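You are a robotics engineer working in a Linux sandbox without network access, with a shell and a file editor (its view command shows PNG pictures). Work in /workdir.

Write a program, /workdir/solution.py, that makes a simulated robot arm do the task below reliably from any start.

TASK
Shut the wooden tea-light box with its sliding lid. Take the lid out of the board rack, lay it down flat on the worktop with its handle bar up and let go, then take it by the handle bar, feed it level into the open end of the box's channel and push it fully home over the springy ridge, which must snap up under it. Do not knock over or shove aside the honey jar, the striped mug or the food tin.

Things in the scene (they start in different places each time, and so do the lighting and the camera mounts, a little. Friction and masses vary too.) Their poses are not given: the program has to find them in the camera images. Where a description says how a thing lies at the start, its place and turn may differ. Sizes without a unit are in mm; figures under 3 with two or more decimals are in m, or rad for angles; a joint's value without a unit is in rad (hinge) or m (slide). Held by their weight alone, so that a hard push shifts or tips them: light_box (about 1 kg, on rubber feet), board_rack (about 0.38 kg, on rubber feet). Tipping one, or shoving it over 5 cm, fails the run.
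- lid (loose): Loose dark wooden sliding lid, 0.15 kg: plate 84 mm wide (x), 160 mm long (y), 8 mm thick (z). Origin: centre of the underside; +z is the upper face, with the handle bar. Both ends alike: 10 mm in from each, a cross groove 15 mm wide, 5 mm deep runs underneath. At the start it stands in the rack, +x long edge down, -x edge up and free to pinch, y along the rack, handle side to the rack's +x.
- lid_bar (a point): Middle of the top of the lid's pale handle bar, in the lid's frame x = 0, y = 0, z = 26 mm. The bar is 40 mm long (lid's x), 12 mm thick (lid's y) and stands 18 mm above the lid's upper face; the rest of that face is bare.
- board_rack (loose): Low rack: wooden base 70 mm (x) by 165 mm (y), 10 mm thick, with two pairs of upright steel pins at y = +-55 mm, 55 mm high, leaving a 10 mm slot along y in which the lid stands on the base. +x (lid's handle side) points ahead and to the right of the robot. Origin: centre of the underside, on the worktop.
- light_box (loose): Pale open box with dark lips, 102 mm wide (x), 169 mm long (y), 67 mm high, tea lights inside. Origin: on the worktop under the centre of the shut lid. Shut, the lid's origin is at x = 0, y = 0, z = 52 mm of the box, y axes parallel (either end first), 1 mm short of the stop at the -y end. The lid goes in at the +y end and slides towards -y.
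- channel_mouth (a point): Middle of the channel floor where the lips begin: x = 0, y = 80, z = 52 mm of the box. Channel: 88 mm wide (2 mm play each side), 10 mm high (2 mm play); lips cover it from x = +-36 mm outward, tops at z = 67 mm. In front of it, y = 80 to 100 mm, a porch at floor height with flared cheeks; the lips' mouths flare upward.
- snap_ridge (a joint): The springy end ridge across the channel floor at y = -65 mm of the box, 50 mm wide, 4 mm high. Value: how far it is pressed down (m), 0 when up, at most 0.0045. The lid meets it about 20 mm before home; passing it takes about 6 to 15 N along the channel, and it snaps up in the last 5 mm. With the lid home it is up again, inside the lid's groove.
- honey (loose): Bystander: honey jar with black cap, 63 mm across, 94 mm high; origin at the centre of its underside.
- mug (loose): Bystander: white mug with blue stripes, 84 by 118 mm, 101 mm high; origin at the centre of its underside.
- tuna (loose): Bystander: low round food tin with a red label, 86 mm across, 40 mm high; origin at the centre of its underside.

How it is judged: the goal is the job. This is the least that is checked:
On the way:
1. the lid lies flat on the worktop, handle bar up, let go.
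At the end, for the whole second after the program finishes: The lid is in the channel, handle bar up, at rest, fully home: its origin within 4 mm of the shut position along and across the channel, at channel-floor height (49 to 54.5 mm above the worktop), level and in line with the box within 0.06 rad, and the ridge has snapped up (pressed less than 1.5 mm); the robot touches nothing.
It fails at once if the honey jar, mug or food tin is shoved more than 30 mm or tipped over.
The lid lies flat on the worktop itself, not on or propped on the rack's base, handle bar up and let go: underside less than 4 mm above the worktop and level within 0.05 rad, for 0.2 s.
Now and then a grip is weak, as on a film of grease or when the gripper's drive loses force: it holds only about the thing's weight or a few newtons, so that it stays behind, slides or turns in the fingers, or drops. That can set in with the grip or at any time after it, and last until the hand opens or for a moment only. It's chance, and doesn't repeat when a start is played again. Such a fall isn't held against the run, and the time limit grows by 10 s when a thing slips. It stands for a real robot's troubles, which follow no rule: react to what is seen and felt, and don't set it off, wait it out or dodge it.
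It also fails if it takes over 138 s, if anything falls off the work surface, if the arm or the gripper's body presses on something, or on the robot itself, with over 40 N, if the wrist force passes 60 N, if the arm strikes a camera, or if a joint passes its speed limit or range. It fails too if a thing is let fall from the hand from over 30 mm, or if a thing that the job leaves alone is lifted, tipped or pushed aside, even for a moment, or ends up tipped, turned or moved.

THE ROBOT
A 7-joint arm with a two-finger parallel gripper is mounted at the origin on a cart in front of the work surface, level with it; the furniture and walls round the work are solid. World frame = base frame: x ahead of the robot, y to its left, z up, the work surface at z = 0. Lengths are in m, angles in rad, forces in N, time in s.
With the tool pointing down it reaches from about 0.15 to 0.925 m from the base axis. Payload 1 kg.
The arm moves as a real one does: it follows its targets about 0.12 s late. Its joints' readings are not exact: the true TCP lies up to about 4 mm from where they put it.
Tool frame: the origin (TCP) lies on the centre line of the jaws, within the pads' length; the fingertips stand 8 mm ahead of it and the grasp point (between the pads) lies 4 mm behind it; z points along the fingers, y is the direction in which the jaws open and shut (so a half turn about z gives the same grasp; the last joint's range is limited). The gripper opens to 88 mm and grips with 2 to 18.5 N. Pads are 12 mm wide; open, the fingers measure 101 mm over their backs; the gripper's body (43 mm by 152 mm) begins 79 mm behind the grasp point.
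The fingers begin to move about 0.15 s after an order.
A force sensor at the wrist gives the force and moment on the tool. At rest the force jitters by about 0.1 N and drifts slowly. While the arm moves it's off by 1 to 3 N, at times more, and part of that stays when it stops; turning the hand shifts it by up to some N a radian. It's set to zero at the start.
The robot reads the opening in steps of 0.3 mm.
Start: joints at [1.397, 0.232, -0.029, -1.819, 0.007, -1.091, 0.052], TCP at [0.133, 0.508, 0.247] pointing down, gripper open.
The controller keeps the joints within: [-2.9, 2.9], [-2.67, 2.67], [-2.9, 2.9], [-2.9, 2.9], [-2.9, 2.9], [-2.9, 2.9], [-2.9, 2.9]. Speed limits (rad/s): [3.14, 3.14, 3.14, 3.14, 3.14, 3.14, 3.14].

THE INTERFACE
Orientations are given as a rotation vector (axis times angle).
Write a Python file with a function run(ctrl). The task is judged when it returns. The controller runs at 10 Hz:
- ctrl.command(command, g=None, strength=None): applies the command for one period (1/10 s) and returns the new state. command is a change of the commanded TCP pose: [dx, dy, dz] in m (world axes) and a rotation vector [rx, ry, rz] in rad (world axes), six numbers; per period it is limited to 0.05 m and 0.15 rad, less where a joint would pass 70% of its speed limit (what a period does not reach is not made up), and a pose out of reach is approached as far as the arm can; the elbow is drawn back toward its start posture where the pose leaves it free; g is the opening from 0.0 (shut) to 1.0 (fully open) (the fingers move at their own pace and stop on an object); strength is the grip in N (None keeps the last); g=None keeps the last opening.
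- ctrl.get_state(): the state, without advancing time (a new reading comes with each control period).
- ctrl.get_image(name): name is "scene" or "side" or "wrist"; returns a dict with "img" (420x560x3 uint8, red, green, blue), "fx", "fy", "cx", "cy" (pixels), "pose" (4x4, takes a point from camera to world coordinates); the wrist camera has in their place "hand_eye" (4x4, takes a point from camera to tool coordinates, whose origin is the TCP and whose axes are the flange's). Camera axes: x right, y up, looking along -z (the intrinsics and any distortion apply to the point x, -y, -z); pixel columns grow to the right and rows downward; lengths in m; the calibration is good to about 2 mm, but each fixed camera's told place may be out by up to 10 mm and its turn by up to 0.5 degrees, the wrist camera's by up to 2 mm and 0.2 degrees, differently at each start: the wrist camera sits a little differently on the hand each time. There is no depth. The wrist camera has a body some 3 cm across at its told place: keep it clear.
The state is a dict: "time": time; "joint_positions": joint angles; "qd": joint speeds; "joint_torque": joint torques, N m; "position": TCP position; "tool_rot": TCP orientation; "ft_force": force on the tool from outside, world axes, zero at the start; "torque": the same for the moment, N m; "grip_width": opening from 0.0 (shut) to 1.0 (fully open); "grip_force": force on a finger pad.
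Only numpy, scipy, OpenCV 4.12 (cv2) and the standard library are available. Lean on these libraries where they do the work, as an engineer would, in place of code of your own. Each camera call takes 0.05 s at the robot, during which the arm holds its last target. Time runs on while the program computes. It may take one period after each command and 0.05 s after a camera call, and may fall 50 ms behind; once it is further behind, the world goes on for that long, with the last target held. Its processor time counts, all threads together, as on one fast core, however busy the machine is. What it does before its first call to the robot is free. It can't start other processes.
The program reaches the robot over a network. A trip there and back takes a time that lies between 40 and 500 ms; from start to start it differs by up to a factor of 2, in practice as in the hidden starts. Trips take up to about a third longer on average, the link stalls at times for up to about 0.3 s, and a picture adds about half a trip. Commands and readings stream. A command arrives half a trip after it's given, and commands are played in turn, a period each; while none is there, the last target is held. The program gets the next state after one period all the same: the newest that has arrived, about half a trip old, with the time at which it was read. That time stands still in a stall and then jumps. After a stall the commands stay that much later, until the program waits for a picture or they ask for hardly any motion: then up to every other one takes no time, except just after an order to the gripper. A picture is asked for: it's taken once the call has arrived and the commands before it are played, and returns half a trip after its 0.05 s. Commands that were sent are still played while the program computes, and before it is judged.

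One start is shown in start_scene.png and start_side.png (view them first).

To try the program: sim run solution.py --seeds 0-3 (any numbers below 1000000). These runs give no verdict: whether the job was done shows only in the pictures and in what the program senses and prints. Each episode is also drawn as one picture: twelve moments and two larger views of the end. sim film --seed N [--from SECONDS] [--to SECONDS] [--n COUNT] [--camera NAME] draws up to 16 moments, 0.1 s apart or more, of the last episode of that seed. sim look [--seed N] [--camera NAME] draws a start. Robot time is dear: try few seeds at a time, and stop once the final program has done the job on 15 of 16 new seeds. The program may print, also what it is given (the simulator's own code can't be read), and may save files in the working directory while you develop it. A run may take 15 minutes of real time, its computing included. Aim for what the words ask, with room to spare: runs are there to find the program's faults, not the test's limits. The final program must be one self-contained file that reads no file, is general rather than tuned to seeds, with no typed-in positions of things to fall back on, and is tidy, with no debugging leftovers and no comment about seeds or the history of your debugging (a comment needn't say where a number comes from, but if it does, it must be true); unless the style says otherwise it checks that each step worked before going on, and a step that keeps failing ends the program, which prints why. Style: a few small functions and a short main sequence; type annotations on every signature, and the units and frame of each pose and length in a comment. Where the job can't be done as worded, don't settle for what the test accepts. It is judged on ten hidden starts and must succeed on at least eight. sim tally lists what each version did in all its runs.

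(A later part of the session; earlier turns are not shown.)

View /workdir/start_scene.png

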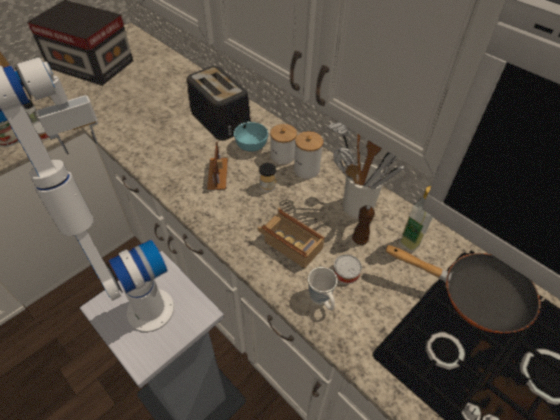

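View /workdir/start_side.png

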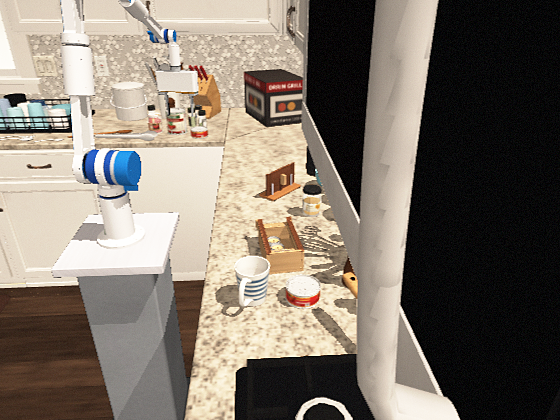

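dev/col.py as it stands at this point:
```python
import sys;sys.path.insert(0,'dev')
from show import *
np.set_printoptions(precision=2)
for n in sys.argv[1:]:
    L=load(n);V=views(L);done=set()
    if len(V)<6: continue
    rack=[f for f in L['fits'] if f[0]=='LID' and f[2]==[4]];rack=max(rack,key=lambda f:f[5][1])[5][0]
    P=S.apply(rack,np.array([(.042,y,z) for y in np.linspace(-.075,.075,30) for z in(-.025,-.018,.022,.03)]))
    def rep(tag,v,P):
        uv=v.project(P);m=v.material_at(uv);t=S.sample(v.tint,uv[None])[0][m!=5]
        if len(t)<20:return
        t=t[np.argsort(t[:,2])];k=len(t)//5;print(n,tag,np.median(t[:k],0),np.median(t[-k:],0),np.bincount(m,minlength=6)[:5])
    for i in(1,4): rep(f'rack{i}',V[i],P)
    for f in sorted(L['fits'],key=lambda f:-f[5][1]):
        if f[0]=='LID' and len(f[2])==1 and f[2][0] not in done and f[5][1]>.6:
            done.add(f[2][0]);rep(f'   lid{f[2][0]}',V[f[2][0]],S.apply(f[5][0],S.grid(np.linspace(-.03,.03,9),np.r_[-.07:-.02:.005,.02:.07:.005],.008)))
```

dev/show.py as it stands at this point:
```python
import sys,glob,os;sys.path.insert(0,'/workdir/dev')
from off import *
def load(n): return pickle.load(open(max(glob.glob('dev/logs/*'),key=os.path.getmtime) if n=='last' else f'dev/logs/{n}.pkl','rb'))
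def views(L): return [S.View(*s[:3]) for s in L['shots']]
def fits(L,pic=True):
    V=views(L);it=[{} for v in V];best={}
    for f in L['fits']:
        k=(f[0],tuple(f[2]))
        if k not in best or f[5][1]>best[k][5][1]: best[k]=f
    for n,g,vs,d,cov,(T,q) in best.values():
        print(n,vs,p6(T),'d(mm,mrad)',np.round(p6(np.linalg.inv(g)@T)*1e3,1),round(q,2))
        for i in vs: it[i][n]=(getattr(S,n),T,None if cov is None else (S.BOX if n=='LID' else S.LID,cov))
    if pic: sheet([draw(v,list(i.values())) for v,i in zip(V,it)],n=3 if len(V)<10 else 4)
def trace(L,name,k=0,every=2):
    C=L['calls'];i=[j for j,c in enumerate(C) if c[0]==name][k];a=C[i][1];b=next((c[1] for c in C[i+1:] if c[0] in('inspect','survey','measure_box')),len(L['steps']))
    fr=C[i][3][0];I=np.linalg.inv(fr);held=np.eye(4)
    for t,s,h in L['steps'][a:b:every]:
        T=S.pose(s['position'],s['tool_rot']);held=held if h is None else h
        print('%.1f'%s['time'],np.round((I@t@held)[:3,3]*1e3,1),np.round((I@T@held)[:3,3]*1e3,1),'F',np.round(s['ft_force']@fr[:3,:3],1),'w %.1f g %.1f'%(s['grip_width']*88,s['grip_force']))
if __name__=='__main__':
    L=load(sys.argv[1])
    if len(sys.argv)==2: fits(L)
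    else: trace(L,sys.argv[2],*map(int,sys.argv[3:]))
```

```bash
cd /workdir; python3 dev/col.py 07969366 26829048 47843239 76523381 73333834; sed -n 1,430p solution.py
```

```bash
cd /workdir; sed -n '431,$p' solution.py; python3 dev/show.py 07969366 feed 0 2 | tail -55
```

```text
07969366 rack1 [ 0.38  0.22 -1.38] [ 0.35  0.42 -0.4 ] [ 0  0 23 57  0]
07969366 rack4 [ 0.34  0.17 -1.45] [ 0.35  0.42 -0.35] [ 0  6 56 49  0]
07969366    lid5 [ 0.41  0.25 -0.91] [ 0.42  0.28 -0.72] [  0   0 178   0   0]
07969366    lid6 [ 0.43  0.28 -0.91] [ 0.43  0.3  -0.79] [  0   0 169   0   0]
07969366    lid7 [ 0.38  0.21 -1.29] [ 0.43  0.3  -0.77] [  0   0 169   0   0]
07969366    lid4 [ 0.35  0.17 -1.44] [ 0.27  0.08 -1.06] [  6   0 162   0   8]
07969366    lid8 [ 0.38  0.21 -1.31] [ 0.44  0.29 -0.79] [  0   0 171   0   0]
26829048 rack1 [ 0.3   0.38 -0.82] [ 0.32  0.44 -0.42] [  0   9   0 108   0]
26829048 rack4 [ 0.32  0.22 -1.22] [ 0.31  0.43 -0.42] [ 0  6 54 54  0]
26829048    lid8 [ 0.32  0.23 -1.07] [ 0.37  0.33 -0.63] [  0   0 171   1   0]
26829048    lid5 [ 0.32  0.24 -0.93] [ 0.37  0.31 -0.62] [  0   0 178   0   0]
26829048    lid7 [ 0.33  0.25 -0.9 ] [ 0.36  0.33 -0.56] [  0   0 166   2   0]
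26829048    lid6 [ 0.36  0.3  -0.94] [ 0.38  0.33 -0.78] [  0   0 166   2   0]
26829048    lid4 [ 0.3   0.18 -1.39] [ 0.32  0.23 -1.08] [  1   0 169   0  10]
47843239 rack1 [ 0.33  0.46 -0.47] [ 0.34  0.46 -0.37] [  0   6   0 114   0]
47843239 rack4 [ 0.31  0.21 -1.72] [ 0.34  0.47 -0.39] [ 0  6 54 51  0]
47843239    lid6 [ 0.32  0.19 -1.63] [ 0.39  0.31 -0.95] [  0   0 170   1   0]
47843239    lid5 [ 0.39  0.31 -0.49] [ 0.39  0.33 -0.32] [  0   0 173   4   0]
47843239    lid7 [ 0.32  0.17 -1.54] [ 0.39  0.32 -0.86] [  0   0 168   0   0]
47843239    lid4 [ 0.31  0.19 -1.71] [ 0.23  0.11 -1.58] [  0   0 170   0   9]
76523381 rack1 [ 0.29  0.2  -0.81] [ 0.36  0.41 -0.32] [ 0  0 32 88  0]
76523381 rack4 [ 0.27  0.13 -1.34] [ 0.36  0.43 -0.36] [ 0  3 57 50  0]
76523381    lid5 [ 0.32  0.2  -0.86] [ 0.31  0.22 -0.73] [  0   0 177   0   0]
76523381    lid6 [ 0.27  0.14 -1.37] [ 0.3   0.2  -0.85] [  0   0 172   0   0]
76523381    lid4 [ 0.28  0.15 -1.4 ] [ 0.18  0.09 -1.11] [  0   0 169   0  11]
76523381    lid7 [ 0.27  0.13 -1.34] [ 0.34  0.25 -0.82] [  0   0 168   0   0]
76523381    lid8 [ 0.28  0.15 -1.41] [ 0.33  0.24 -0.86] [  0   0 176   0   0]
73333834 rack1 [ 0.27  0.08 -1.68] [ 0.25  0.31 -0.25] [ 0  3  9 32  0]
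73333834 rack4 [ 0.3   0.15 -1.55] [ 0.28  0.39 -0.41] [ 0  6 54 55  0]
73333834    lid5 [ 0.3   0.15 -1.37] [ 0.37  0.28 -0.79] [  0   0 178   0   0]
73333834    lid7 [ 0.32  0.17 -1.31] [ 0.39  0.29 -0.72] [  0   0 170   0   0]
73333834    lid6 [ 0.38  0.29 -0.87] [ 0.39  0.31 -0.73] [  0   0 172   0   0]
73333834    lid4 [ 0.3   0.15 -1.57] [ 0.24  0.09 -1.44] [  2   0 164   0  14]
73333834    lid8 [ 0.33  0.18 -1.37] [ 0.39  0.29 -0.77] [  0   0 175   0   0]
"""Shut the tea-light box: take the lid from its rack, lay it flat, and slide it home.

The lid is taken out of the rack by its handle bar with the hand slanted by 45 degrees, so that a
quarter turn leaves it flat with no finger underneath. The ridge can take more force than the box's
feet hold, so the lid crosses it pressed down and in one brisk stroke, against the box's inertia.
Everything is found with the wrist camera.

Units are m, rad, N and s. A Pose is a 4x4 matrix from a thing's frame to the world (robot base)
frame, unless its comment names another frame. The lid's and box's frames are those of the task.
"""
from dataclasses import dataclass
from typing import Any, Callable, Optional, Sequence

import cv2
import numpy as np
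from scipy import ndimage
from scipy.optimize import least_squares
from scipy.spatial.transform import Rotation

Array = np.ndarray
Pose = np.ndarray
Vector = Sequence[float] | np.ndarray
Cuboid = tuple[Vector, Vector]  # lowest and highest corner, m, in the frame of its thing

PERIOD = 0.1  # s, one command
STROKE = 0.088  # m, full opening of the jaws
STRENGTH = 18.5  # N, grip
PRESS = 20.0  # N, down on the lid while it passes the ridge
ROUNDS = 7  # looks at the lid before giving up; three are needed if nothing goes wrong

# The strip of worktop that is searched and used: m, world frame.
WORK_X, WORK_Y = (0.28, 0.62), (-0.40, 0.74)

# The lid: m, lid frame.
PLATE = ((-0.042, -0.080, 0.0), (0.042, 0.080, 0.008))
BAR = ((-0.020, -0.006, 0.008), (0.020, 0.006, 0.026))
HALF_LENGTH = 0.080
GRIP_HEIGHT = 0.021  # the TCP when the bar is held

# The box: m, box frame.
FLOOR = 0.052  # z of the channel floor
MOUTH = 0.080  # y where the lips begin
FEED_START = 0.19  # y of the lid's middle when it is lined up
RUN_UP = 0.058  # y of the lid's middle from which it is shoved home
BODY = ((-0.051, -0.088, 0.0), (0.051, 0.080, 0.067))
PORCH = ((-0.036, 0.080, 0.0), (0.036, 0.100, FLOOR))
RIDGE = ((-0.025, -0.071, FLOOR), (0.025, -0.059, FLOOR + 0.0005))
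LIPS = (((0.036, -0.081, 0.062), (0.051, 0.095, 0.067)),
        ((-0.051, -0.081, 0.062), (-0.036, 0.095, 0.067)))

# The hand.
SLANT = np.pi / 4  # rad, greatest angle between the fingers and the lid's normal
OPENING = 0.040  # m, jaws when reaching for the bar
STANDOFF = 0.065  # m, back along the fingers from the grasp, where the lid is looked at
TRAVEL_HEIGHT = 0.142  # m, world z of the TCP between places, which clears every loose thing
WRIST = (0, 0, -0.28)  # m, tool frame
WRIST_X = 0.75  # m, world: further ahead the wrist would come among the cabinets and utensils

# Materials as (log red/green, log green/blue, log green), relative to the bare worktop.
BARE, PALE, DARK, ORANGE, GREY, UNSEEN = range(6)
TINTS = ((BARE, (0, 0, 0)), (BARE, (0, 0, -0.6)), (PALE, (0.15, 0.25, 0)), (PALE, (0.13, 0.22, -0.5)),
         (DARK, (0.27, 0.18, -1.1)), (DARK, (0.16, 0.08, -1.1)), (DARK, (0.37, 0.31, -0.8)),
         (ORANGE, (0.34, 0.44, -0.3)), (ORANGE, (0.31, 0.39, -0.75)), (GREY, (-0.09, -0.14, -0.3)))
TINT_WEIGHTS = np.array([1, 1, 0.15], np.float32)

# How far a guessed pose may be off along (m) and about (rad) the thing's own x, y and z.
LID_DOUBT = (0.02, 0.02, 0.02, 0.2, 0.2, 0.2)
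BOX_DOUBT = (0.02, 0.02, 0.004, 0.0005, 0.0005, 0.2)
KNOWN_BOX_DOUBT = (0.004, 0.0005, 0.002, 0.0005, 0.0005, 0.003)
SKID_DOUBT = (0.005, 0.005, 0.0007, 0.0005, 0.0005, 0.05)  # a box that was pushed
CHANNEL_DOUBT = (0.002, 0.01, 0.001, 0.01, 0.005, 0.01)  # a lid under the lips
SLIDING, TUMBLING = (0.008, 0.008, 0, 0, 0, 0.12), (0.01, 0.01, 0.008, 0.15, 0.15, 0.15)  # scatter of a search
TRUSTED = 0.55  # share of its visible edge points that a fit must explain


class Setback(Exception):
    """A step failed in a way that a fresh look and a fresh grasp may cure."""


class GiveUp(Exception):
    """The job cannot go on."""


# ---------------------------------------------------------------- geometry

def pose(position: Vector = (0, 0, 0), turn: Vector = (0, 0, 0)) -> Pose:
    """A pose from a position (m) and a rotation vector (rad), both in the parent frame."""
    result = np.eye(4)
    result[:3, :3] = cv2.Rodrigues(np.asarray(turn, float))[0]
    result[:3, 3] = position
    return result


def apply(frame: Pose, points: Vector) -> Array:
    """Points (m) taken from `frame` to its parent frame."""
    return np.asarray(points) @ frame[:3, :3].T + frame[:3, 3]


def difference(start: Pose, end: Pose) -> Array:
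    """The shift (m) and rotation vector (rad) from `start` to `end`, along the parent's axes."""
    turn = Rotation.from_matrix(end[:3, :3] @ start[:3, :3].T).as_rotvec()
    return np.r_[end[:3, 3] - start[:3, 3], turn]


def distance(start: Pose, end: Pose) -> Array:
    """How far apart two poses are, as (m, rad)."""
    return np.linalg.norm(difference(start, end).reshape(2, 3), axis=1)


def raised(frame: Pose, height: float) -> Pose:
    """`frame` moved up by `height` (m, world z)."""
    return pose((0, 0, height)) @ frame


def azimuth(vector: Vector) -> float:
    """Direction (rad from world x) of a world vector seen from above."""
    return float(np.arctan2(vector[1], vector[0]))


def facing(frame: Pose, heading: float) -> Pose:
    """`frame` or its half turn about its own z, whichever has x nearer `heading` (rad, world)."""
    return frame if np.cos(azimuth(frame[:, 0]) - heading) > 0 else frame @ pose(turn=(0, 0, np.pi))


def tilt(frame: Pose) -> float:
    """Angle (rad) between the z axes of `frame` and of its parent."""
    return float(np.arccos(np.clip(frame[2, 2], -1, 1)))


def hand_down(position: Vector, heading: float) -> Pose:
    """TCP pose at `position` (m, world), pointing down, camera side toward `heading` (rad)."""
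    return pose(position, (0, 0, heading)) @ pose(turn=(np.pi, 0, 0))


def between(start: Pose, end: Pose, share: float) -> Pose:
    """TCP pose part of the way to `end`, never turning the camera side round past the base."""
    parts = []
    for frame in (start, end):
        x, y, _, _ = Rotation.from_matrix(frame[:3, :3]).as_quat()
        outward = azimuth(frame[:3, 3])
        heading = (2 * np.arctan2(y, x) - outward + np.pi) % (2 * np.pi) - np.pi + outward
        lean = difference(np.eye(4), np.linalg.inv(hand_down((0, 0, 0), heading)) @ frame)[3:]
        parts.append(np.r_[frame[:3, 3], heading, lean])
    mix = parts[0] + share * (parts[1] - parts[0])
    return hand_down(mix[:3], mix[3]) @ pose(turn=mix[4:])


def grid(xs: Vector, ys: Vector, z: float) -> Array:
    """All points (m) with the given x and y at height `z`, one to a row."""
    return np.stack(np.meshgrid(xs, ys, [z], indexing="ij"), -1).reshape(-1, 3)


# ---------------------------------------------------------------- vision

class View:
    """A wrist picture with the material of each pixel and the camera's world pose."""

    def __init__(self, shot: dict, tcp: Pose, white: Optional[Array]) -> None:
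        self.camera = tcp @ shot["hand_eye"]
        self.focal = np.array([shot["fx"], -shot["fy"]])  # px
        self.centre = np.array([shot["cx"], shot["cy"]])  # px
        self.rgb = shot["img"].astype(np.float32)
        red, green, blue = cv2.split(np.log1p(cv2.GaussianBlur(self.rgb, (0, 0), 0.8)))
        tint = cv2.merge([red - green, green - blue, green])
        worktop = self.over_worktop()
        self.white = np.median(tint[worktop], axis=0) if white is None else white
        self.tint = tint - self.white
        plain = worktop & (abs(self.tint[..., 0]) < 0.04) & (abs(self.tint[..., 1]) < 0.06)
        if plain.sum() > 2000:  # the exposure changes from picture to picture
            self.tint[..., 2] -= np.percentile(self.tint[..., 2][plain], 75) - 0.08
        offsets = [cv2.transform((self.tint - np.float32(known)) ** 2, TINT_WEIGHTS[None] ** 2) for _, known in TINTS]
        self.material = np.uint8([material for material, _ in TINTS])[np.argmin(offsets, axis=0)]
        _, blobs = cv2.connectedComponents(cv2.medianBlur(np.uint8(self.material == GREY), 5))
        hand = np.isin(blobs, blobs[-1][blobs[-1] > 0])
        self.material[(cv2.dilate(np.uint8(hand), np.ones((5, 5))) > 0) | ~worktop] = UNSEEN
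        self.material[[0, -1]] = self.material[:, [0, -1]] = UNSEEN

    def over_worktop(self) -> Array:
        """Mask of the pixels that look past neither the worktop's front edge nor the horizon."""
        rows, columns = np.ogrid[:self.rgb.shape[0], :self.rgb.shape[1]]
        right, up = (columns - self.centre[0]) / self.focal[0], (rows - self.centre[1]) / self.focal[1]
        ahead, _, rise = (axis[0] * right + axis[1] * up - axis[2] for axis in self.camera[:3, :3])
        return (rise < 0) & (ahead * self.camera[2, 3] > rise * (self.camera[0, 3] - WORK_X[0]))

    def project(self, points: Array) -> Array:
        """Pixels (column, row) of world points (m)."""
        local = (points - self.camera[:3, 3]) @ self.camera[:3, :3]
        return self.centre + self.focal * local[..., :2] / np.maximum(-local[..., 2:], 1e-3)

    def material_at(self, pixels: Array) -> Array:
        """Material at pixels (column, row); UNSEEN outside the picture."""
        height, width = self.material.shape
        index = (pixels + 0.5).astype(int)
        return self.material[index[..., 1].clip(0, height - 1), index[..., 0].clip(0, width - 1)]


@dataclass
class Outline:
    """Points along a thing's edges (m, its frame), one to a row."""
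    points: Array
    along: Array  # unit direction of the edge
    faces: Array  # unit normals of the two faces that meet there
    contrast: Array  # tint weights under which the part stands out from its surroundings
    inside: Array  # for each material, whether the part may look like it


@dataclass
class Model:
    """What a thing looks like: m, its own frame."""
    outline: Outline
    solids: Sequence[Cuboid]  # the parts that can hide its edges
    probes: Sequence[tuple[Array, Vector]]  # groups of points, and each material's score there


def outline(*parts: tuple[Cuboid, tuple[Vector, Vector], Callable[[Array], bool]]) -> Outline:
    """Edge points of parts given as (cuboid, (contrast, material scores), test of which points to keep)."""
    rows, axes = [], np.eye(3)
    for corners, (contrast, scores), keep in parts:
        low, high = np.array(corners)
        for axis, a, b in np.ndindex(3, 2, 2):
            i, j = (axis + 1) % 3, (axis + 2) % 3
            for place in np.arange(low[axis] + 0.002, high[axis] - 0.001, 0.003):
                point = axes[axis] * place + axes[i] * corners[a][i] + axes[j] * corners[b][j]
                if keep(point):
                    faces = (axes[i] * (2 * a - 1), axes[j] * (2 * b - 1))
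                    rows.append((point, axes[axis], faces, contrast, scores > 0))
    return Outline(*map(np.array, zip(*rows)))


def likes(*materials: int) -> Array:
    """Scores by material: 1 for those given, 0 for UNSEEN and -1 for the rest."""
    return np.array([1.0 if m in materials else 0.0 if m == UNSEEN else -1.0 for m in range(6)])


def rim(half_x: float, half_y: float, z: float) -> Array:
    """Points (m) round a rectangle centred on the z axis."""
    return np.r_[grid((-half_x, half_x), np.linspace(-half_y, half_y, 7), z),
                 grid(np.linspace(-half_x, half_x, 6)[1:-1], (-half_y, half_y), z)]


DARK_EDGE = ((0.8, -0.1, -0.25), likes(DARK))
WOOD_EDGE = ((1, 0.5, 0), likes(PALE, DARK, ORANGE))
BAR_EDGE = ((-0.7, 0.5, 0.2), likes(PALE))
STEEL_EDGE = ((-0.5, -0.5, 0), likes(GREY, BARE))
LID = Model(
    outline((PLATE, DARK_EDGE, lambda p: p[2] > 0 or not 0.053 < abs(p[1]) < 0.072),
            (BAR, BAR_EDGE, lambda p: True)),
    (PLATE, BAR),
    ((rim(0.036, 0.074, 0.008), likes(DARK)),
     (grid((-0.022, 0, 0.022), (-0.065, -0.04, 0.04, 0.065), 0.008), likes(DARK)),
     (rim(0.051, 0.089, 0.004), likes(BARE, PALE, ORANGE, GREY)),
     (grid(np.linspace(-0.016, 0.016, 4), (-0.002, 0.002), 0.022), 0.5 * likes(PALE))))
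STANDING = pose((-0.004, 0, 0.052), (0, np.pi / 2, 0))  # the lid's pose in the rack's frame
RACK = Model(  # with the lid in it, which may hide part of the base; scores are in the materials' order
    LID.outline, LID.solids,
    ((grid((-0.028, -0.018, 0.018, 0.028), np.linspace(-0.075, 0.075, 6), 0.01), np.array([-2, -1, 1, 2, -1, 0])),
     (rim(0.044, 0.092, 0.01), np.array([1, -1, 0, -1, 0, 0])),
     (apply(STANDING, grid((-0.036, -0.015, 0.015), np.linspace(-0.074, 0.074, 6), 0.005)), likes(DARK)),
     (apply(STANDING, LID.probes[-1][0]), LID.probes[-1][1])))
BOX = Model(
    outline((BODY, WOOD_EDGE, lambda p: p[2] == BODY[1][2] and p[1] < MOUTH),
            (PORCH, WOOD_EDGE, lambda p: p[2] == FLOOR and p[1] == PORCH[1][1]),
            (RIDGE, STEEL_EDGE, lambda p: abs(p[0]) < 0.024),
            *((lip, DARK_EDGE, lambda p: abs(p[0]) < 0.037 and abs(p[1]) < 0.078) for lip in LIPS)),
    LIPS,
    ((grid((-0.040, 0.040), np.linspace(-0.075, 0.09, 8), 0.067), likes(DARK, ORANGE)),
     (grid((-0.025, 0, 0.025), (-0.05, -0.02, 0.01, 0.04, 0.075, 0.093), FLOOR), likes(PALE)),
     (rim(0.060, 0.110, FLOOR), 0.5 * likes(BARE, GREY)),
     (grid((-0.018, -0.006, 0.006, 0.018), (-0.065,), FLOOR), 0.5 * likes(GREY))))


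def hidden(points: Array, eye: Array, solids: Sequence[Cuboid], depth: float = 1.0) -> Array:
    """Which sight lines meet a solid within `depth` times the point's distance (m, all in one frame)."""
    result = np.zeros(len(points), bool)
    for low, high in solids:
        crossings = (np.array([np.add(low, 2e-4), np.subtract(high, 2e-4)])[:, None] - eye) / (points - eye + 1e-12)
        enter, leave = crossings.min(0).max(1), crossings.max(0).min(1)
        result |= (enter < leave) & (enter < depth)
    return result


def sample(image: Array, pixels: Array) -> Array:
    """Image values at a table of fractional pixels (column, row)."""
    return cv2.remap(image, pixels.astype(np.float32), None, cv2.INTER_LINEAR, borderMode=cv2.BORDER_REPLICATE)


def match_edges(model: Model, guess: Pose, view: View, reach: int,
                cover: Optional[tuple[Model, Pose]]) -> tuple[Array, Array, Array, int]:
    """Look for the outline within `reach` px of where `guess` puts it; `cover` may hide parts.

    Returns the matched points (m, model frame), their pixels and outward normals in the picture,
    and how many points should have been visible.
    """
    edges, world = model.outline, apply(guess, model.outline.points)
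    eye = (np.linalg.inv(guess) @ view.camera)[:3, 3]
    turned_to_eye = np.einsum("nfk,nk->nf", edges.faces, eye - edges.points) > 0
    shown = (turned_to_eye[:, 0] != turned_to_eye[:, 1]) & ~hidden(edges.points, eye, model.solids)
    if cover is not None:
        into = np.linalg.inv(cover[1])
        shown &= ~hidden(apply(into, world), (into @ view.camera)[:3, 3], cover[0].solids, depth=1.08)
    pixels = view.project(world)
    normal = (view.project(apply(guess, edges.points + 1e-3 * edges.along)) - pixels)[:, ::-1] * (1, -1)
    outward = view.project(apply(guess, edges.points + 1e-3 * edges.faces.sum(1))) - pixels
    normal *= (np.sign((normal * outward).sum(1)) / (np.linalg.norm(normal, axis=1) + 1e-9))[:, None]
    shown &= (view.material_at(pixels + 4 * normal) != UNSEEN) & (view.material_at(pixels - 4 * normal) != UNSEEN)
    points, pixels, normal = edges.points[shown], pixels[shown], normal[shown]
    if not shown.any():
        return points, pixels, normal, 0

    offsets = np.arange(-reach - 2, reach + 3)  # px along the normal
    line = pixels[:, None] + offsets[:, None] * normal[:, None]
    profile = np.einsum("nsk,nk->ns", sample(view.tint, line), edges.contrast[shown])
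    drop = ndimage.correlate1d(profile, [0.5, 0.5, 0, -0.5, -0.5], axis=1)[:, 2:-2]
    drop *= np.take_along_axis(edges.inside[shown], view.material_at(line[:, :-4]), axis=1)
    best = np.argmax(drop * np.exp(-0.3 * (offsets[2:-2] / reach) ** 2), axis=1)
    found = drop[np.arange(len(best)), best] > 0.09
    pixels = pixels + (best - reach)[:, None] * normal

    # The edge is where the colour is an even blend of the colours on its two sides.
    colours = sample(view.rgb, pixels[:, None] + np.arange(-3, 4)[:, None] * normal[:, None])
    span = colours[:, 0] - colours[:, -1]
    blend = np.einsum("nsk,nk->ns", colours - colours[:, -1:], span) / ((span ** 2).sum(1)[:, None] + 1)
    pixels = pixels + (blend.clip(0, 1).sum(1) - 3.5)[:, None] * normal
    return points[found], pixels[found], normal[found], int(shown.sum())


def fit(model: Model, guess: Pose, views: Sequence[View], doubt: Vector,
        cover: Optional[tuple[Model, Pose]] = None) -> tuple[Pose, float]:
    """Refine a pose on the edges in the pictures; also returns the share of edge points it explains.

    `doubt` is how far off `guess` may be along (m) and about (rad) its own x, y and z.
    """
    def moved(change: Array) -> Pose:
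        return guess @ pose(*np.split(change * doubt, 2))

    def errors(change: Array) -> Array:
        frame = moved(change)
        return np.concatenate([((view.project(apply(frame, points)) - pixels) * normals).sum(1)
                               for view, (points, pixels, normals, _) in zip(views, matches)])

    def misfit(change: Array) -> Array:
        off = errors(change)  # px
        return np.r_[0.5 * off / np.sqrt(np.hypot(1, 4 * off / reach)), change]

    change = np.zeros(6)
    for reach in (16, 10, 5, 3):
        matches = [match_edges(model, moved(change), view, reach, cover) for view in views]
        change = least_squares(misfit, change, max_nfev=12).x
    if max(abs(change)) > 3:
        return guess, 0.0
    visible = sum(match[3] for match in matches)
    return moved(change), float((abs(errors(change)) < 1.5).sum() / max(visible, 40))


def best_fit(model: Model, guesses: Sequence[Pose], view: View, doubt: Vector,
             cover: Optional[tuple[Model, Pose]] = None) -> Optional[Pose]:
    """The best of the fits from several guesses, or None if it explains too little."""
    fits = [fit(model, guess, [view], doubt, cover) for guess in guesses]
    best, support = max(fits, key=lambda result: result[1])
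    return best if support > TRUSTED else None


def along(frame: Pose, shifts: Vector) -> list[Pose]:
    """`frame` shifted along its own y by each of `shifts` (m)."""
    return [frame @ pose((0, shift, 0)) for shift in shifts]


def likeness(model: Model, frames: Array, views: Sequence[View]) -> Array:
    """For each of a stack of poses, how well the pictures show the model's materials there."""
    total = np.zeros(len(frames))
    for points, scores in model.probes:
        world = points @ frames[:, :3, :3].transpose(0, 2, 1) + frames[:, None, :3, 3]
        total += sum(scores[view.material_at(view.project(world))].mean(1) for view in views)
    return total


def search(model: Model, guesses: Array, views: Sequence[View], stir: Vector) -> Pose:
    """The pose near any of `guesses` at which the model's materials best match the pictures.

    `stir` is the first scatter about good guesses, along (m) and about (rad) the world's axes.
    """
    random = np.random.default_rng(0)
    for shrink in 0.75 ** np.arange(7):
        best = guesses[np.argsort(-likeness(model, guesses, views))[:40]]
        children = np.repeat(best, 600 // len(best), axis=0)
        noise = random.normal(size=(len(children), 6)) * stir * shrink
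        children[:, :3, :3] = Rotation.from_rotvec(noise[:, 3:]).as_matrix() @ children[:, :3, :3]
        children[:, :3, 3] += noise[:, :3]
        guesses = np.r_[best, children]
    return guesses[np.argmax(likeness(model, guesses, views))]


def guesses_on(material: int, views: Sequence[View], height: float) -> Array:
    """Level poses at `height` (m, world z) and every heading, wherever `material` shows nearby."""
    places = grid(np.arange(*WORK_X, 0.015), np.arange(*WORK_Y, 0.015), height)
    around = places[:, None] + grid((-0.025, 0, 0.025), (-0.025, 0, 0.025), 0.01)
    seen = np.max([(view.material_at(view.project(around)) == material).mean(1) for view in views], axis=0)
    places = places[np.argsort(-seen)[:200]]
    turns = np.array([pose(turn=(0, 0, heading)) for heading in np.arange(0, 2 * np.pi, 0.26)])
    guesses = np.tile(turns, (len(places), 1, 1))
    guesses[:, :3, 3] = np.repeat(places, len(turns), axis=0)
    return guesses


def find_box(views: Sequence[View]) -> Pose:
    """The box's rough pose from pictures of the whole worktop."""
    rough = search(BOX, guesses_on(PALE, views, 0.0), views, SLIDING)
    return fit(BOX, rough, views, BOX_DOUBT)[0]


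def find_racked_lid(views: Sequence[View]) -> Pose:
    """The standing lid's rough pose, with its handle side ahead and to the right."""
    racks = guesses_on(ORANGE, views, 0.0)
    rack = search(RACK, racks[racks[:, 0, 0] > racks[:, 1, 0]], views, SLIDING)
    return fit(LID, rack @ STANDING, views, (0.003, 0.01, 0.01, 0.1, 0.02, 0.01))[0]


def find_lid(views: Sequence[View], box: Pose) -> Pose:
    """The lid's rough pose, standing, lying or leaning, from pictures of the whole worktop."""
    guesses = [search(LID, guesses_on(DARK, views, height), views, stir)
               for height, stir in ((0.0, SLIDING), (0.025, TUMBLING), (0.06, TUMBLING))]
    fits = [fit(LID, guess, views, LID_DOUBT, (BOX, box)) for guess in (*guesses, find_racked_lid(views))]
    frames, supports = map(np.array, zip(*fits))
    return frames[np.argmax(supports * likeness(LID, frames, views))]


def shows_bar(view: View, lid: Pose) -> bool:
    """Whether the pale bar is where the lid's pose puts it."""
    points = grid(np.linspace(-0.018, 0.018, 7), (-0.002, 0.002), 0.023)
    return bool((view.material_at(view.project(apply(lid, points))) == PALE).mean() > 0.2)
```

```text


def find_spot(views: Sequence[View], lid: Pose, box: Pose) -> Pose:
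    """A flat lid pose on bare worktop, with room behind it (-x) for the slanted hand and its camera."""
    cell = 0.005  # m
    xs, ys = np.arange(*WORK_X, cell), np.arange(*WORK_Y, cell)
    bare, seen = np.zeros((2, len(xs) * len(ys)), bool)
    for view in views:
        pixels = view.project(grid(xs, ys, 0))
        hue = sample(cv2.blur(view.tint, (3, 3)), pixels[None])[0, :, :2]
        bare |= (view.material_at(pixels) == BARE) & (np.linalg.norm(hue, axis=1) < 0.06)
        seen |= view.material_at(pixels) != UNSEEN
    things = ndimage.binary_opening((seen & ~bare).reshape(len(xs), -1))
    unknown = np.pad(ndimage.binary_opening(~seen.reshape(things.shape), iterations=2)[1:-1, 1:-1], 1, constant_values=True)

    def least_room(spots: Array, points: Array, taken: Array) -> Array:
        world = points @ spots[:, :2, :3].transpose(0, 2, 1) + spots[:, None, :2, 3]
        index = (world - (xs[0], ys[0])) / cell
        room = ndimage.distance_transform_edt(~taken) * cell
        return ndimage.map_coordinates(room, np.moveaxis(index, -1, 0), order=0, mode="nearest").min(1)

    spots = np.array([pose(place, (0, 0, azimuth(place) - turn)) for turn in (1.1, 1.35, 1.6)
                      for place in grid(np.arange(0.36, 0.47, 0.02), np.arange(-0.1, 0.6, 0.02), 0)])
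    under_lid = grid(np.linspace(-0.042, 0.042, 5), np.linspace(-0.08, 0.08, 9), 0)
    under_hand = np.r_[grid((-0.07, -0.09), np.linspace(-0.076, 0.076, 9), 0),
                       grid((-0.11, -0.135, -0.16), np.linspace(-0.04, 0.04, 5), 0)]
    margin = np.minimum(least_room(spots, under_lid, things | unknown), least_room(spots, under_hand, things))
    if margin.max() < 0.015:
        raise GiveUp("there is no bare place on the worktop to lay the lid")
    way = sum(np.linalg.norm(spots[:, :2, 3] - end[:2], axis=1) for end in (lid[:3, 3], apply(box, (0, 0.18, 0))))
    return spots[np.argmin(np.where(margin < 0.015, np.inf, way - 20 * np.minimum(margin, 0.035)))]


# ---------------------------------------------------------------- the arm

class Robot:
    """The arm, hand and wrist camera behind their slow link."""

    def __init__(self, ctrl: Any) -> None:
        self.ctrl = ctrl
        self.state = ctrl.get_state()
        self.target = self.tcp  # the TCP pose last commanded
        self.held: Optional[Pose] = None  # the lid's pose in the tool frame while it is gripped
        self.lid = pose()  # where the lid was last seen or felt
        self.free = np.zeros(3)  # N, world axes: the force reading at the last picture, touching nothing
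        self.white: Optional[Array] = None  # the worktop's tint, from the first picture

    @property
    def tcp(self) -> Pose:
        """The TCP pose last reported."""
        return pose(self.state["position"], self.state["tool_rot"])

    @property
    def width(self) -> float:
        """The jaws' opening (m) last reported."""
        return self.state["grip_width"] * STROKE

    @property
    def force(self) -> Array:
        """The contact force (N, world axes) last reported."""
        return self.state["ft_force"] - self.free

    def step(self, target: Pose) -> None:
        """Command a TCP pose for one period, watching that a gripped lid stays in the jaws."""
        self.state = self.ctrl.command(difference(self.target, target))
        self.target = target
        if self.held is not None:
            if self.width < 0.006:
                self.held = None
                raise Setback("the lid slipped out of the jaws")
            self.lid = self.tcp @ self.held

    def wait(self, periods: int) -> Array:
        """Hold the target; returns the mean wrist force (N, world axes) of the last periods."""
        forces = []
        for _ in range(periods):
            self.step(self.target)
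            forces.append(self.state["ft_force"])
        return np.mean(forces[-3:], axis=0)

    def move(self, goal: Pose, speed: float = 0.25, limit: float = 14.0) -> None:
        """Send a smooth straight move to a TCP pose at a mean `speed` (m/s), without waiting for it.

        The move is taken back if the contact force passes `limit` (N).
        """
        start = self.target
        shift, turn = sum(distance(between(start, goal, s), between(start, goal, s + 0.25)) for s in np.arange(4) / 4)
        periods = int(max(shift / speed, turn / 0.8, 0.4) / PERIOD) + 1
        for share in (1 - np.cos(np.linspace(0, np.pi, periods + 1)[1:])) / 2:
            self.step(between(start, goal, share))
            if np.linalg.norm(self.force) > limit:
                self.relax()
                raise Setback("the hand met something in its way")

    def relax(self) -> None:
        """Stop pushing, by aiming at where the TCP is."""
        self.move(raised(self.tcp, 0.0005), limit=np.inf)
        self.wait(3)

    def carry(self, lid: Pose, speed: float = 0.18) -> None:
        """Like `move`, for a pose of the gripped lid."""
        self.move(lid @ np.linalg.inv(self.held), speed)

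    def settle(self) -> Array:
        """Wait until the arm has come to rest; returns the wrist force (N, world axes)."""
        self.wait(3)
        for _ in range(15):
            if distance(self.tcp, self.target)[0] < 0.002 and max(abs(self.state["qd"])) < 0.01:
                break
            self.wait(1)
        return self.wait(2)

    def jaws(self, width: float) -> None:
        """Order an opening (m), without waiting for it."""
        self.state = self.ctrl.command(np.zeros(6), g=width / STROKE, strength=STRENGTH)

    def wait_for_jaws(self, done: Callable[[float], bool]) -> None:
        """Wait until the opening (m) passes the test and has stopped changing, 2.5 s at most."""
        for _ in range(13):
            before = self.width
            self.wait(2)
            if done(self.width) and abs(self.width - before) < 0.0005:
                return

    def look(self) -> View:
        """Come to rest and take a wrist picture."""
        self.free = self.settle()
        shot = self.ctrl.get_image("wrist")
        self.state = self.ctrl.get_state()
        if self.white is None or distance(self.tcp, self.target)[0] > 0.003:
            self.target = self.tcp  # the controller takes changes, so bring the tally into line
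        view = View(shot, self.tcp, self.white)
        self.white = view.white
        return view

    def travel(self, goal: Pose) -> None:
        """Take the empty hand to a TCP pose; unless it is close by, over the top and from the near side."""
        shift, turn = distance(self.target, goal)
        if shift > 0.05 or turn > 0.3:
            for frame, back in ((self.target, 0.0), (goal, 0.035)):
                if frame[2, 3] < TRAVEL_HEIGHT - 0.01:
                    self.move(pose((-back, 0, TRAVEL_HEIGHT - frame[2, 3])) @ frame)
        self.move(goal)

    def let_go(self) -> None:
        """Open the jaws and draw back along the fingers."""
        self.held = None
        self.jaws(OPENING)
        self.wait_for_jaws(lambda width: width > OPENING - 0.005)
        self.move(self.target @ pose((0, 0, -STANDOFF)), 0.12, limit=np.inf)


# ---------------------------------------------------------------- the job

def survey(robot: Robot) -> list[View]:
    """Overlapping pictures of the whole strip of worktop, starting at the nearer end."""
    stations = (0.42, 0.15, -0.12)  # m, world y
    views = []
    for y in stations if robot.target[1, 3] > stations[1] else stations[::-1]:
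        robot.travel(hand_down((0.32, y, 0.29), 0.0) @ pose(turn=(0, 0.3, 0)))
        views.append(robot.look())
    return views


def measure_box(robot: Robot, rough: Pose) -> Pose:
    """The box's pose from close above, with the hand turned as it is for feeding the lid."""
    robot.travel(rough @ hand_down((-0.02, 0.02, 0.16), 0.0))
    box = best_fit(BOX, along(rough, (0, -0.012, -0.024)), robot.look(), BOX_DOUBT)
    if box is None:
        raise GiveUp("the box cannot be made out")
    return box


def in_box(lid: Pose, box: Pose) -> Pose:
    """The lid's pose in the box frame, with its ends named so that the y axes agree."""
    return facing(np.linalg.inv(box) @ lid, 0.0)


def in_channel(lid: Pose, box: Pose) -> bool:
    """Whether the lid's front end is under the lips."""
    x, y, z, *turn = difference(pose((0, 0, FLOOR)), in_box(lid, box))
    return bool(abs(x) < 0.008 and -0.03 < y < 0.15 and -0.012 < z < 0.006 and np.linalg.norm(turn) < 0.13)


def is_home(lid: Pose, box: Pose) -> bool:
    """Whether the lid is so near the stop that the ridge lies in its groove."""
    return in_channel(lid, box) and in_box(lid, box)[1, 3] < 0.0015


def lies_flat(lid: Pose) -> bool:
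    """Whether the lid lies on the worktop itself, bar up."""
    return bool(tilt(lid) < 0.04 and lid[2, 3] < 0.007)


def grasp_pose(lid: Pose) -> Pose:
    """TCP pose on the bar, as upright as the lid allows; for a standing lid the camera is uppermost."""
    lean = np.clip(np.arctan2(lid[2, 0], lid[2, 2]), -SLANT, SLANT)
    grasp = lid @ pose((0, 0, GRIP_HEIGHT), (0, lean, 0)) @ pose(turn=(np.pi, 0, 0))
    return facing(grasp, azimuth(grasp[:, 2]) if tilt(lid) > 1.1 else azimuth(lid[:3, 3]) / 2)


def see_in_channel(view: View, rough: Pose, box: Pose) -> tuple[Optional[Pose], Pose]:
    """Poses of a lid that was in the channel (None if it is not) and of the box, which may have skidded."""
    skidded = best_fit(BOX, along(box, (0, -0.008, -0.016, -0.024)), view, SKID_DOUBT, (LID, rough))
    box = box if skidded is None else skidded
    guess = box @ pose((0, in_box(rough, box)[1, 3], FLOOR))
    return best_fit(LID, along(guess, (0, 0.012, 0.024, 0.036)), view, CHANNEL_DOUBT, (BOX, box)), box


def inspect(robot: Robot, rough: Pose, box: Pose) -> tuple[Optional[Pose], Pose]:
    """Look from just short of the grasp; returns the lid's pose (None if not there) and the box's."""
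    for _ in range(3):
        standoff = grasp_pose(rough) @ pose((0, 0, -STANDOFF))
        if apply(standoff, WRIST)[0] > WRIST_X:
            break
        robot.travel(standoff)
        view = robot.look()
        lid, box = see_in_channel(view, rough, box) if in_channel(rough, box) else (None, box)
        if lid is None:
            nearby = search(LID, rough[None], [view], TUMBLING)
            lid = best_fit(LID, [rough, nearby], view, LID_DOUBT, (BOX, box))
        if lid is None:
            lid = best_fit(LID, [find_lid([view], box)], view, LID_DOUBT, (BOX, box))
        if lid is None or not shows_bar(view, lid):
            return None, box
        shift, turn = distance(grasp_pose(rough), grasp_pose(lid))
        if shift < 0.02 and turn < 0.2:
            return lid, box
        rough = lid
    return None, box


def locate(robot: Robot, box: Pose) -> tuple[Pose, Pose]:
    """Poses of lid and box: look where the lid was last, and failing that all over the worktop."""
    lid, box = inspect(robot, robot.lid, box)
    if lid is None:
        lid, box = inspect(robot, find_lid(survey(robot), box), box)
    if lid is None:
        raise GiveUp("the lid cannot be found with its handle bar in reach")
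    robot.lid = lid
    return lid, box


def take(robot: Robot, lid: Pose) -> None:
    """Grip the lid by its bar."""
    grasp = grasp_pose(lid)
    robot.move(grasp @ pose((0, 0, -0.025)), 0.1)
    robot.move(grasp, 0.04)
    if np.linalg.norm(robot.settle() - robot.free) > 8:
        raise Setback("the fingers met something on the way to the bar")
    robot.jaws(0.0)
    robot.wait_for_jaws(lambda width: width < OPENING - 0.01)
    if not 0.009 < robot.width < 0.016:
        raise Setback("the jaws did not close on the bar")
    robot.held = facing(np.linalg.inv(grasp) @ lid, 0.0)


def lift(robot: Robot, box: Pose) -> None:
    """Raise the gripped lid clear of everything, first drawing it out if it is caught under the lips."""
    x, y, z = apply(in_box(robot.lid, box), (0, -HALF_LENGTH, 0))
    if abs(x) < 0.02 and y < 0.105 and abs(z - FLOOR) < 0.015:
        robot.move(pose(box[:3, 1] * (0.11 - y)) @ robot.target, 0.05)
    robot.move(raised(robot.target, TRAVEL_HEIGHT - robot.target[2, 3]), 0.12)


def lowest(lid: Pose) -> float:
    """World z (m) of the lid's lowest corner."""
    return float(apply(lid, grid(*np.array(PLATE).T[:2], 0))[:, 2].min())


def check_hold(robot: Robot) -> tuple[View, bool]:
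    """Look at how the lid sits in the jaws; returns the picture and whether it sits as it was gripped."""
    view = robot.look()
    swings = [robot.tcp @ pose(turn=(0, angle, 0)) @ robot.held for angle in (0, -0.25, 0.25, -0.6, 0.6)]
    lid = best_fit(LID, swings, view, LID_DOUBT)
    if lid is None:
        return view, False
    shift, turn = distance(swings[0], lid)
    robot.held = np.linalg.inv(robot.tcp) @ lid
    return view, bool(shift < 0.008 and turn < 0.1)


def lay_down(robot: Robot, spot: Pose) -> None:
    """Carry the lifted lid to `spot`, level it, and lower it until the worktop takes its weight."""
    spot = facing(spot, azimuth(spot[:, 0]) + np.pi)
    robot.carry(raised(spot, TRAVEL_HEIGHT - GRIP_HEIGHT))
    robot.carry(raised(spot, 0.04))
    check_hold(robot)
    hand = spot @ np.linalg.inv(robot.held)
    if np.pi - tilt(hand) > SLANT + 0.15:  # levelling it would put the camera on the worktop
        hand = robot.target
    robot.move(raised(hand, 0.004 - lowest(hand @ robot.held)), 0.06)
    free = robot.settle()
    for _ in range(40):
        if robot.state["ft_force"][2] - free[2] > 1.2:
            robot.relax()
            return
        ahead = robot.tcp[2, 3] - robot.target[2, 3]  # m
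        robot.step(raised(robot.target, -0.0004 if ahead < 0.0025 else 0))
    raise GiveUp("the worktop cannot be felt under the lid")


def line_up(robot: Robot, box: Pose) -> Pose:
    """Bring the lifted lid before the porch; returns the box's pose as seen together with the lid."""
    robot.carry(box @ pose((0, 0.17, TRAVEL_HEIGHT - GRIP_HEIGHT)))
    robot.carry(box @ pose((0, 0.16, 0.09)))
    view, firm = check_hold(robot)
    if not firm:
        raise Setback("the lid has shifted in the jaws")
    seen = best_fit(BOX, [box], view, KNOWN_BOX_DOUBT, (LID, robot.tcp @ robot.held))
    if seen is None:
        raise Setback("the channel is not where it was")
    robot.carry(seen @ pose((0, FEED_START, 0.085)), 0.1)
    return seen


def feed_pose(y: float) -> Pose:
    """The lid's pose in the box frame when its middle is at `y` (m).

    It is level from the lips on; before that its tail is raised a little, to pass over the rack's pins.
    """
    front = y - HALF_LENGTH
    pitch = np.interp(front, (MOUTH, MOUTH + 0.012), (0, 0.09))
    return pose((0, front, FLOOR + 0.001), (pitch, 0, 0)) @ pose((0, HALF_LENGTH, 0))


def feed(robot: Robot, box: Pose) -> None:
    """Slide the gripped lid into the channel, until its middle is over the box."""
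    y, drag = in_box(robot.target @ robot.held, box)[1, 3], 0.0
    robot.carry(box @ feed_pose(y), 0.04)
    while y > RUN_UP + 0.012:
        drag += 0.4 * (robot.force @ box[:3, 1] - drag)  # N, smoothed
        if drag > 3.8:
            raise Setback("the lid jams in the channel")
        y -= 0.0015 if y > 0.145 else 0.003
        robot.step(box @ feed_pose(y) @ np.linalg.inv(robot.held))


def push_home(robot: Robot, box: Pose) -> None:
    """Press the lid down, then shove it over the ridge and ease it up to the stop."""
    def aim(y: float) -> None:
        robot.step(box @ pose((aside, 0, -sink)) @ feed_pose(y) @ np.linalg.inv(robot.held))

    y = in_box(robot.target @ robot.held, box)[1, 3]
    needs_run_up = y > 0.011  # further in, the lid already rides on top of the ridge
    aside, sink = 0.0, 0.0025  # m, offsets of the target that make the arm press straight down
    for _ in range(60):
        across, _, up = robot.force @ box[:3, :3]
        aside = np.clip(aside + 5e-5 * across - 0.07 * in_box(robot.lid, box)[0, 3], -0.007, 0.007)
        sink = np.clip(sink + 1.1e-5 * (PRESS - up), 0, 0.011)
        if needs_run_up:
            y += np.clip(RUN_UP - y, -0.0005, 0.002)
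        aim(y)
        if up > 0.9 * PRESS and (y > RUN_UP - 0.001 or not needs_run_up):
            break
    if needs_run_up:
        for y in (0.045, 0.022, -0.002):
            aim(y)
    for y in np.linspace(y, -0.005, 7):  # past the stop, because the arm gives under the push
        aim(y)
    robot.wait(7)
    robot.relax()


def recover(robot: Robot, lid: Pose, box: Pose, spot: Pose) -> None:
    """After a setback, get the hand empty and clear; `lid` is where the lid was before it was taken."""
    supported = in_channel(robot.lid, box) and in_box(robot.lid, box)[1, 3] < 0.11
    if robot.held is not None and not supported:
        try:
            lift(robot, box)
            lay_down(robot, spot)
        except Setback as setback:
            print("Setback:", setback)
    if robot.held is None and not supported:  # it stayed behind or fell
        stayed = np.linalg.norm(robot.lid[:2, 3] - lid[:2, 3]) < 0.015 and robot.lid[2, 3] < lid[2, 3] + 0.07
        robot.lid = lid if stayed else pose((*robot.lid[:2, 3], 0.08))
    robot.let_go()


def shut_box(robot: Robot) -> None:
    """The main sequence: look at the lid, do the step that its place calls for, let go, and look again."""
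    robot.jaws(OPENING)
    views = survey(robot)
    box = measure_box(robot, find_box(views))
    lid = robot.lid = find_racked_lid(views)
    spot = find_spot(views, lid, box)
    for _ in range(ROUNDS):
        try:
            lid, box = locate(robot, box)
            if is_home(lid, box):
                return
            take(robot, lid)
            if in_channel(lid, box):
                feed(robot, box)
                push_home(robot, box)
            elif lies_flat(lid):
                lift(robot, box)
                box = line_up(robot, box)
                feed(robot, box)
                push_home(robot, box)
            else:
                lift(robot, box)
                lay_down(robot, spot)
            robot.let_go()
        except Setback as setback:
            print("Setback:", setback)
            recover(robot, lid, box, spot)
    raise GiveUp("the lid is still not home after every attempt")


def run(ctrl: Any) -> None:
    """Do the job and say how it ended."""
    try:
        shut_box(Robot(ctrl))
        print("The lid is home.")
    except (GiveUp, Setback) as reason:
        print("Stopped:", reason)
62.0 [ -0.  163.   54.8] [  0.1 174.   60.1] F [ 0.3  0.3 -1.3] w 11.6 g 18.5
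62.2 [  0. 160.  53.] [  0.2 171.5  60.2] F [ 0.5  0.5 -1.8] w 11.6 g 18.5
62.5 [ -0. 157.  53.] [ -0.3 167.2  58.5] F [ 0.8  0.5 -0.9] w 11.6 g 18.5
62.6 [ -0. 154.  53.] [ -0.8 165.6  56.6] F [ 0.5  0.3 -1.2] w 11.6 g 18.5
62.8 [  0. 151.  53.] [ -0.6 163.2  54.8] F [ 0.5  0.3 -1.7] w 11.6 g 18.5
63.1 [ -0. 148.  53.] [ -0.1 159.2  53. ] F [ 0.6  0.2 -1.6] w 11.6 g 18.5
63.3 [ -0. 145.  53.] [  0.3 157.6  53. ] F [ 0.6  0.2 -1.6] w 11.6 g 18.5
63.5 [  0. 139.  53.] [  0.7 153.9  52.8] F [ 0.5  0.  -1.6] w 11.6 g 18.5
63.7 [  0. 133.  53.] [  0.1 150.2  52.5] F [ 0.5  0.4 -1.5] w 11.6 g 18.5
63.9 [  0. 127.  53.] [  0.  146.8  52.9] F [ 0.4  0.4 -1. ] w 11.6 g 18.5
64.0 [ -0. 121.  53.] [  0.  144.8  52.9] F [ 0.7  0.3 -1. ] w 11.6 g 18.5
64.2 [  0. 115.  53.] [ -0.  139.1  53. ] F [ 0.4  0.3 -1.2] w 11.6 g 18.5
64.4 [ -0. 109.  53.] [ -0.  132.1  53. ] F [ 0.5  0.2 -1.3] w 11.6 g 18.5
64.6 [ -0. 103.  53.] [ -0.  127.9  53. ] F [ 0.6  0.4 -1.6] w 11.6 g 18.5
64.9 [ 0. 97. 53.] [ -0.  119.4  53. ] F [ 0.2  0.2 -2.1] w 11.6 g 18.5
65.1 [ 0. 91. 53.] [ -0.  113.4  53. ] F [ 0.7  0.5 -1.3] w 11.6 g 18.5
65.2 [-0. 85. 53.] [ -0.  109.6  53. ] F [ 0.1  0.6 -1.7] w 11.6 g 18.5
65.4 [-0. 79. 53.] [ -0.  102.9  53. ] F [ 0.2  0.4 -1.4] w 11.6 g 18.5
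65.6 [ 0. 73. 53.] [-0.  98.1 53. ] F [ 0.5  0.5 -1.5] w 11.6 g 18.5
65.9 [ 0.  69.5 50.3] [-0.  91.4 53. ] F [ 0.7  0.6 -1.5] w 11.6 g 18.5
66.1 [-0.  68.5 49.8] [-0.  84.9 53. ] F [ 0.8 -0.1 -1.5] w 11.6 g 18.5
66.3 [-0.  67.5 49.4] [-0.  79.1 53. ] F [ 0.4  0.3 -1.1] w 11.6 g 18.5
66.5 [-0.  66.5 49. ] [-0.  73.9 53. ] F [ 0.9  0.2 -1.6] w 11.6 g 18.5
66.7 [-0.  65.5 48.5] [ 0.5 69.5 52.2] F [-0.1  1.   2.7] w 11.6 g 18.5
66.8 [-0.2 64.5 48.2] [ 1.  69.  52.1] F [-0.8  2.1  7.6] w 11.6 g 18.5
67.0 [-0.5 63.5 48. ] [ 1.3 68.6 52.1] F [-0.5  2.4  8.1] w 11.6 g 18.5
67.3 [-0.8 62.5 47.7] [ 1.9 67.2 52.1] F [-0.8  2.6 10. ] w 11.6 g 18.5
67.5 [-1.2 61.5 47.6] [ 2.4 66.3 52.1] F [-0.5  2.9 10.9] w 11.6 g 18.5
67.7 [-1.6 60.5 47.4] [ 2.7 65.3 52.1] F [ 0.   3.4 11.4] w 11.6 g 18.5
67.8 [-2.1 59.5 47.2] [ 3.  64.5 52.1] F [-0.1  3.3 11. ] w 11.6 g 18.5
68.0 [-2.6 58.5 47.1] [ 3.1 64.  52.1] F [-0.5  3.7 12.2] w 11.6 g 18.5
68.2 [-3.2 58.  47. ] [ 3.3 63.3 52.1] F [-0.7  4.  12.8] w 11.6 g 18.5
68.5 [-3.8 58.  46.8] [ 3.4 62.7 52. ] F [-1.4  4.8 16. ] w 11.6 g 18.5
68.6 [-4.5 58.  46.8] [ 3.4 62.4 52. ] F [-1.3  5.5 17.7] w 11.6 g 18.5
68.8 [-4.5 22.  46.8] [ 3.5 61.6 52. ] F [-1.   5.4 17.2] w 11.6 g 18.5
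69.0 [-4.5 -2.  46.8] [ 3.4 60.8 52. ] F [-0.6  5.  17. ] w 11.6 g 18.5
69.3 [-4.5 -3.  46.8] [ 3.4 60.5 52. ] F [ 0.8  4.7 16.4] w 11.6 g 18.5
69.5 [-4.5 -4.  46.8] [ 3.2 58.7 52. ] F [ 0.5  5.4 16.8] w 11.6 g 18.5
69.7 [-4.5 -5.  46.8] [ 2.4 31.  52.1] F [ 0.   5.2 15.4] w 11.6 g 18.5
69.8 [-4.5 -5.  46.8] [ 2.7  6.3 52.8] F [ 0.5  3.8 16.4] w 11.6 g 18.5
70.1 [-4.5 -5.  46.8] [ 1.3 -1.9 52. ] F [ 0.7  5.3 15.7] w 11.6 g 18.5
70.2 [-4.5 -5.  46.8] [ 1.3 -1.8 52. ] F [ 0.5  5.7 15.9] w 11.6 g 18.5
70.3 [-3.9 -4.7 47.4] [ 1.3 -1.9 52. ] F [ 0.3  6.4 16.3] w 11.6 g 18.5
70.5 [-0.7 -2.9 50.5] [ 1.3 -1.9 52. ] F [-0.1  6.5 17.4] w 11.6 g 18.5
70.9 [ 1.3 -1.9 52.5] [ 1.3 -1.9 52. ] F [-0.4  6.4 18.4] w 11.6 g 18.5
71.1 [ 1.3 -1.9 52.5] [ 1.3 -1.9 52. ] F [-0.6  6.6 18.7] w 11.6 g 18.5
71.4 [ 1.3 -1.9 52.5] [ 1.3 -1.8 52.1] F [0.9 3.5 7. ] w 11.6 g 18.5
71.6 [ 1.3 -1.9 52.5] [ 1.3 -1.8 52.2] F [0.9 2.  1.8] w 11.6 g 18.5
71.8 [ 1.3 -1.9 52.5] [ 1.3 -1.8 52.2] F [0.9 2.3 0.6] w 11.6 g 18.5
71.9 [ 1.3 -1.9 52.5] [ 1.3 -1.8 52.2] F [1.1 2.3 0.1] w 11.6 g 18.5
72.1 [ 1.3 -1.9 52.5] [ 0.8 -2.7 52.2] F [ 0.6  0.5 -0.1] w 26.3 g 0.0
72.4 [ 1.3 -1.9 52.5] [ 0.8 -2.8 52.4] F [ 0.3  0.4 -0.1] w 39.9 g 0.0
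72.6 [ 1.3 -1.9 56.9] [ 0.8 -2.8 52.4] F [ 0.6  0.4 -0. ] w 39.9 g 0.0
72.8 [ 0.9 -1.9 85. ] [ 0.9 -2.3 52.4] F [ 0.5  0.5 -0.1] w 39.9 g 0.0
73.0 [  0.6  -1.9 113.2] [ 1.  -2.1 52.4] F [0.6 0.5 0.1] w 39.9 g 0.0
```

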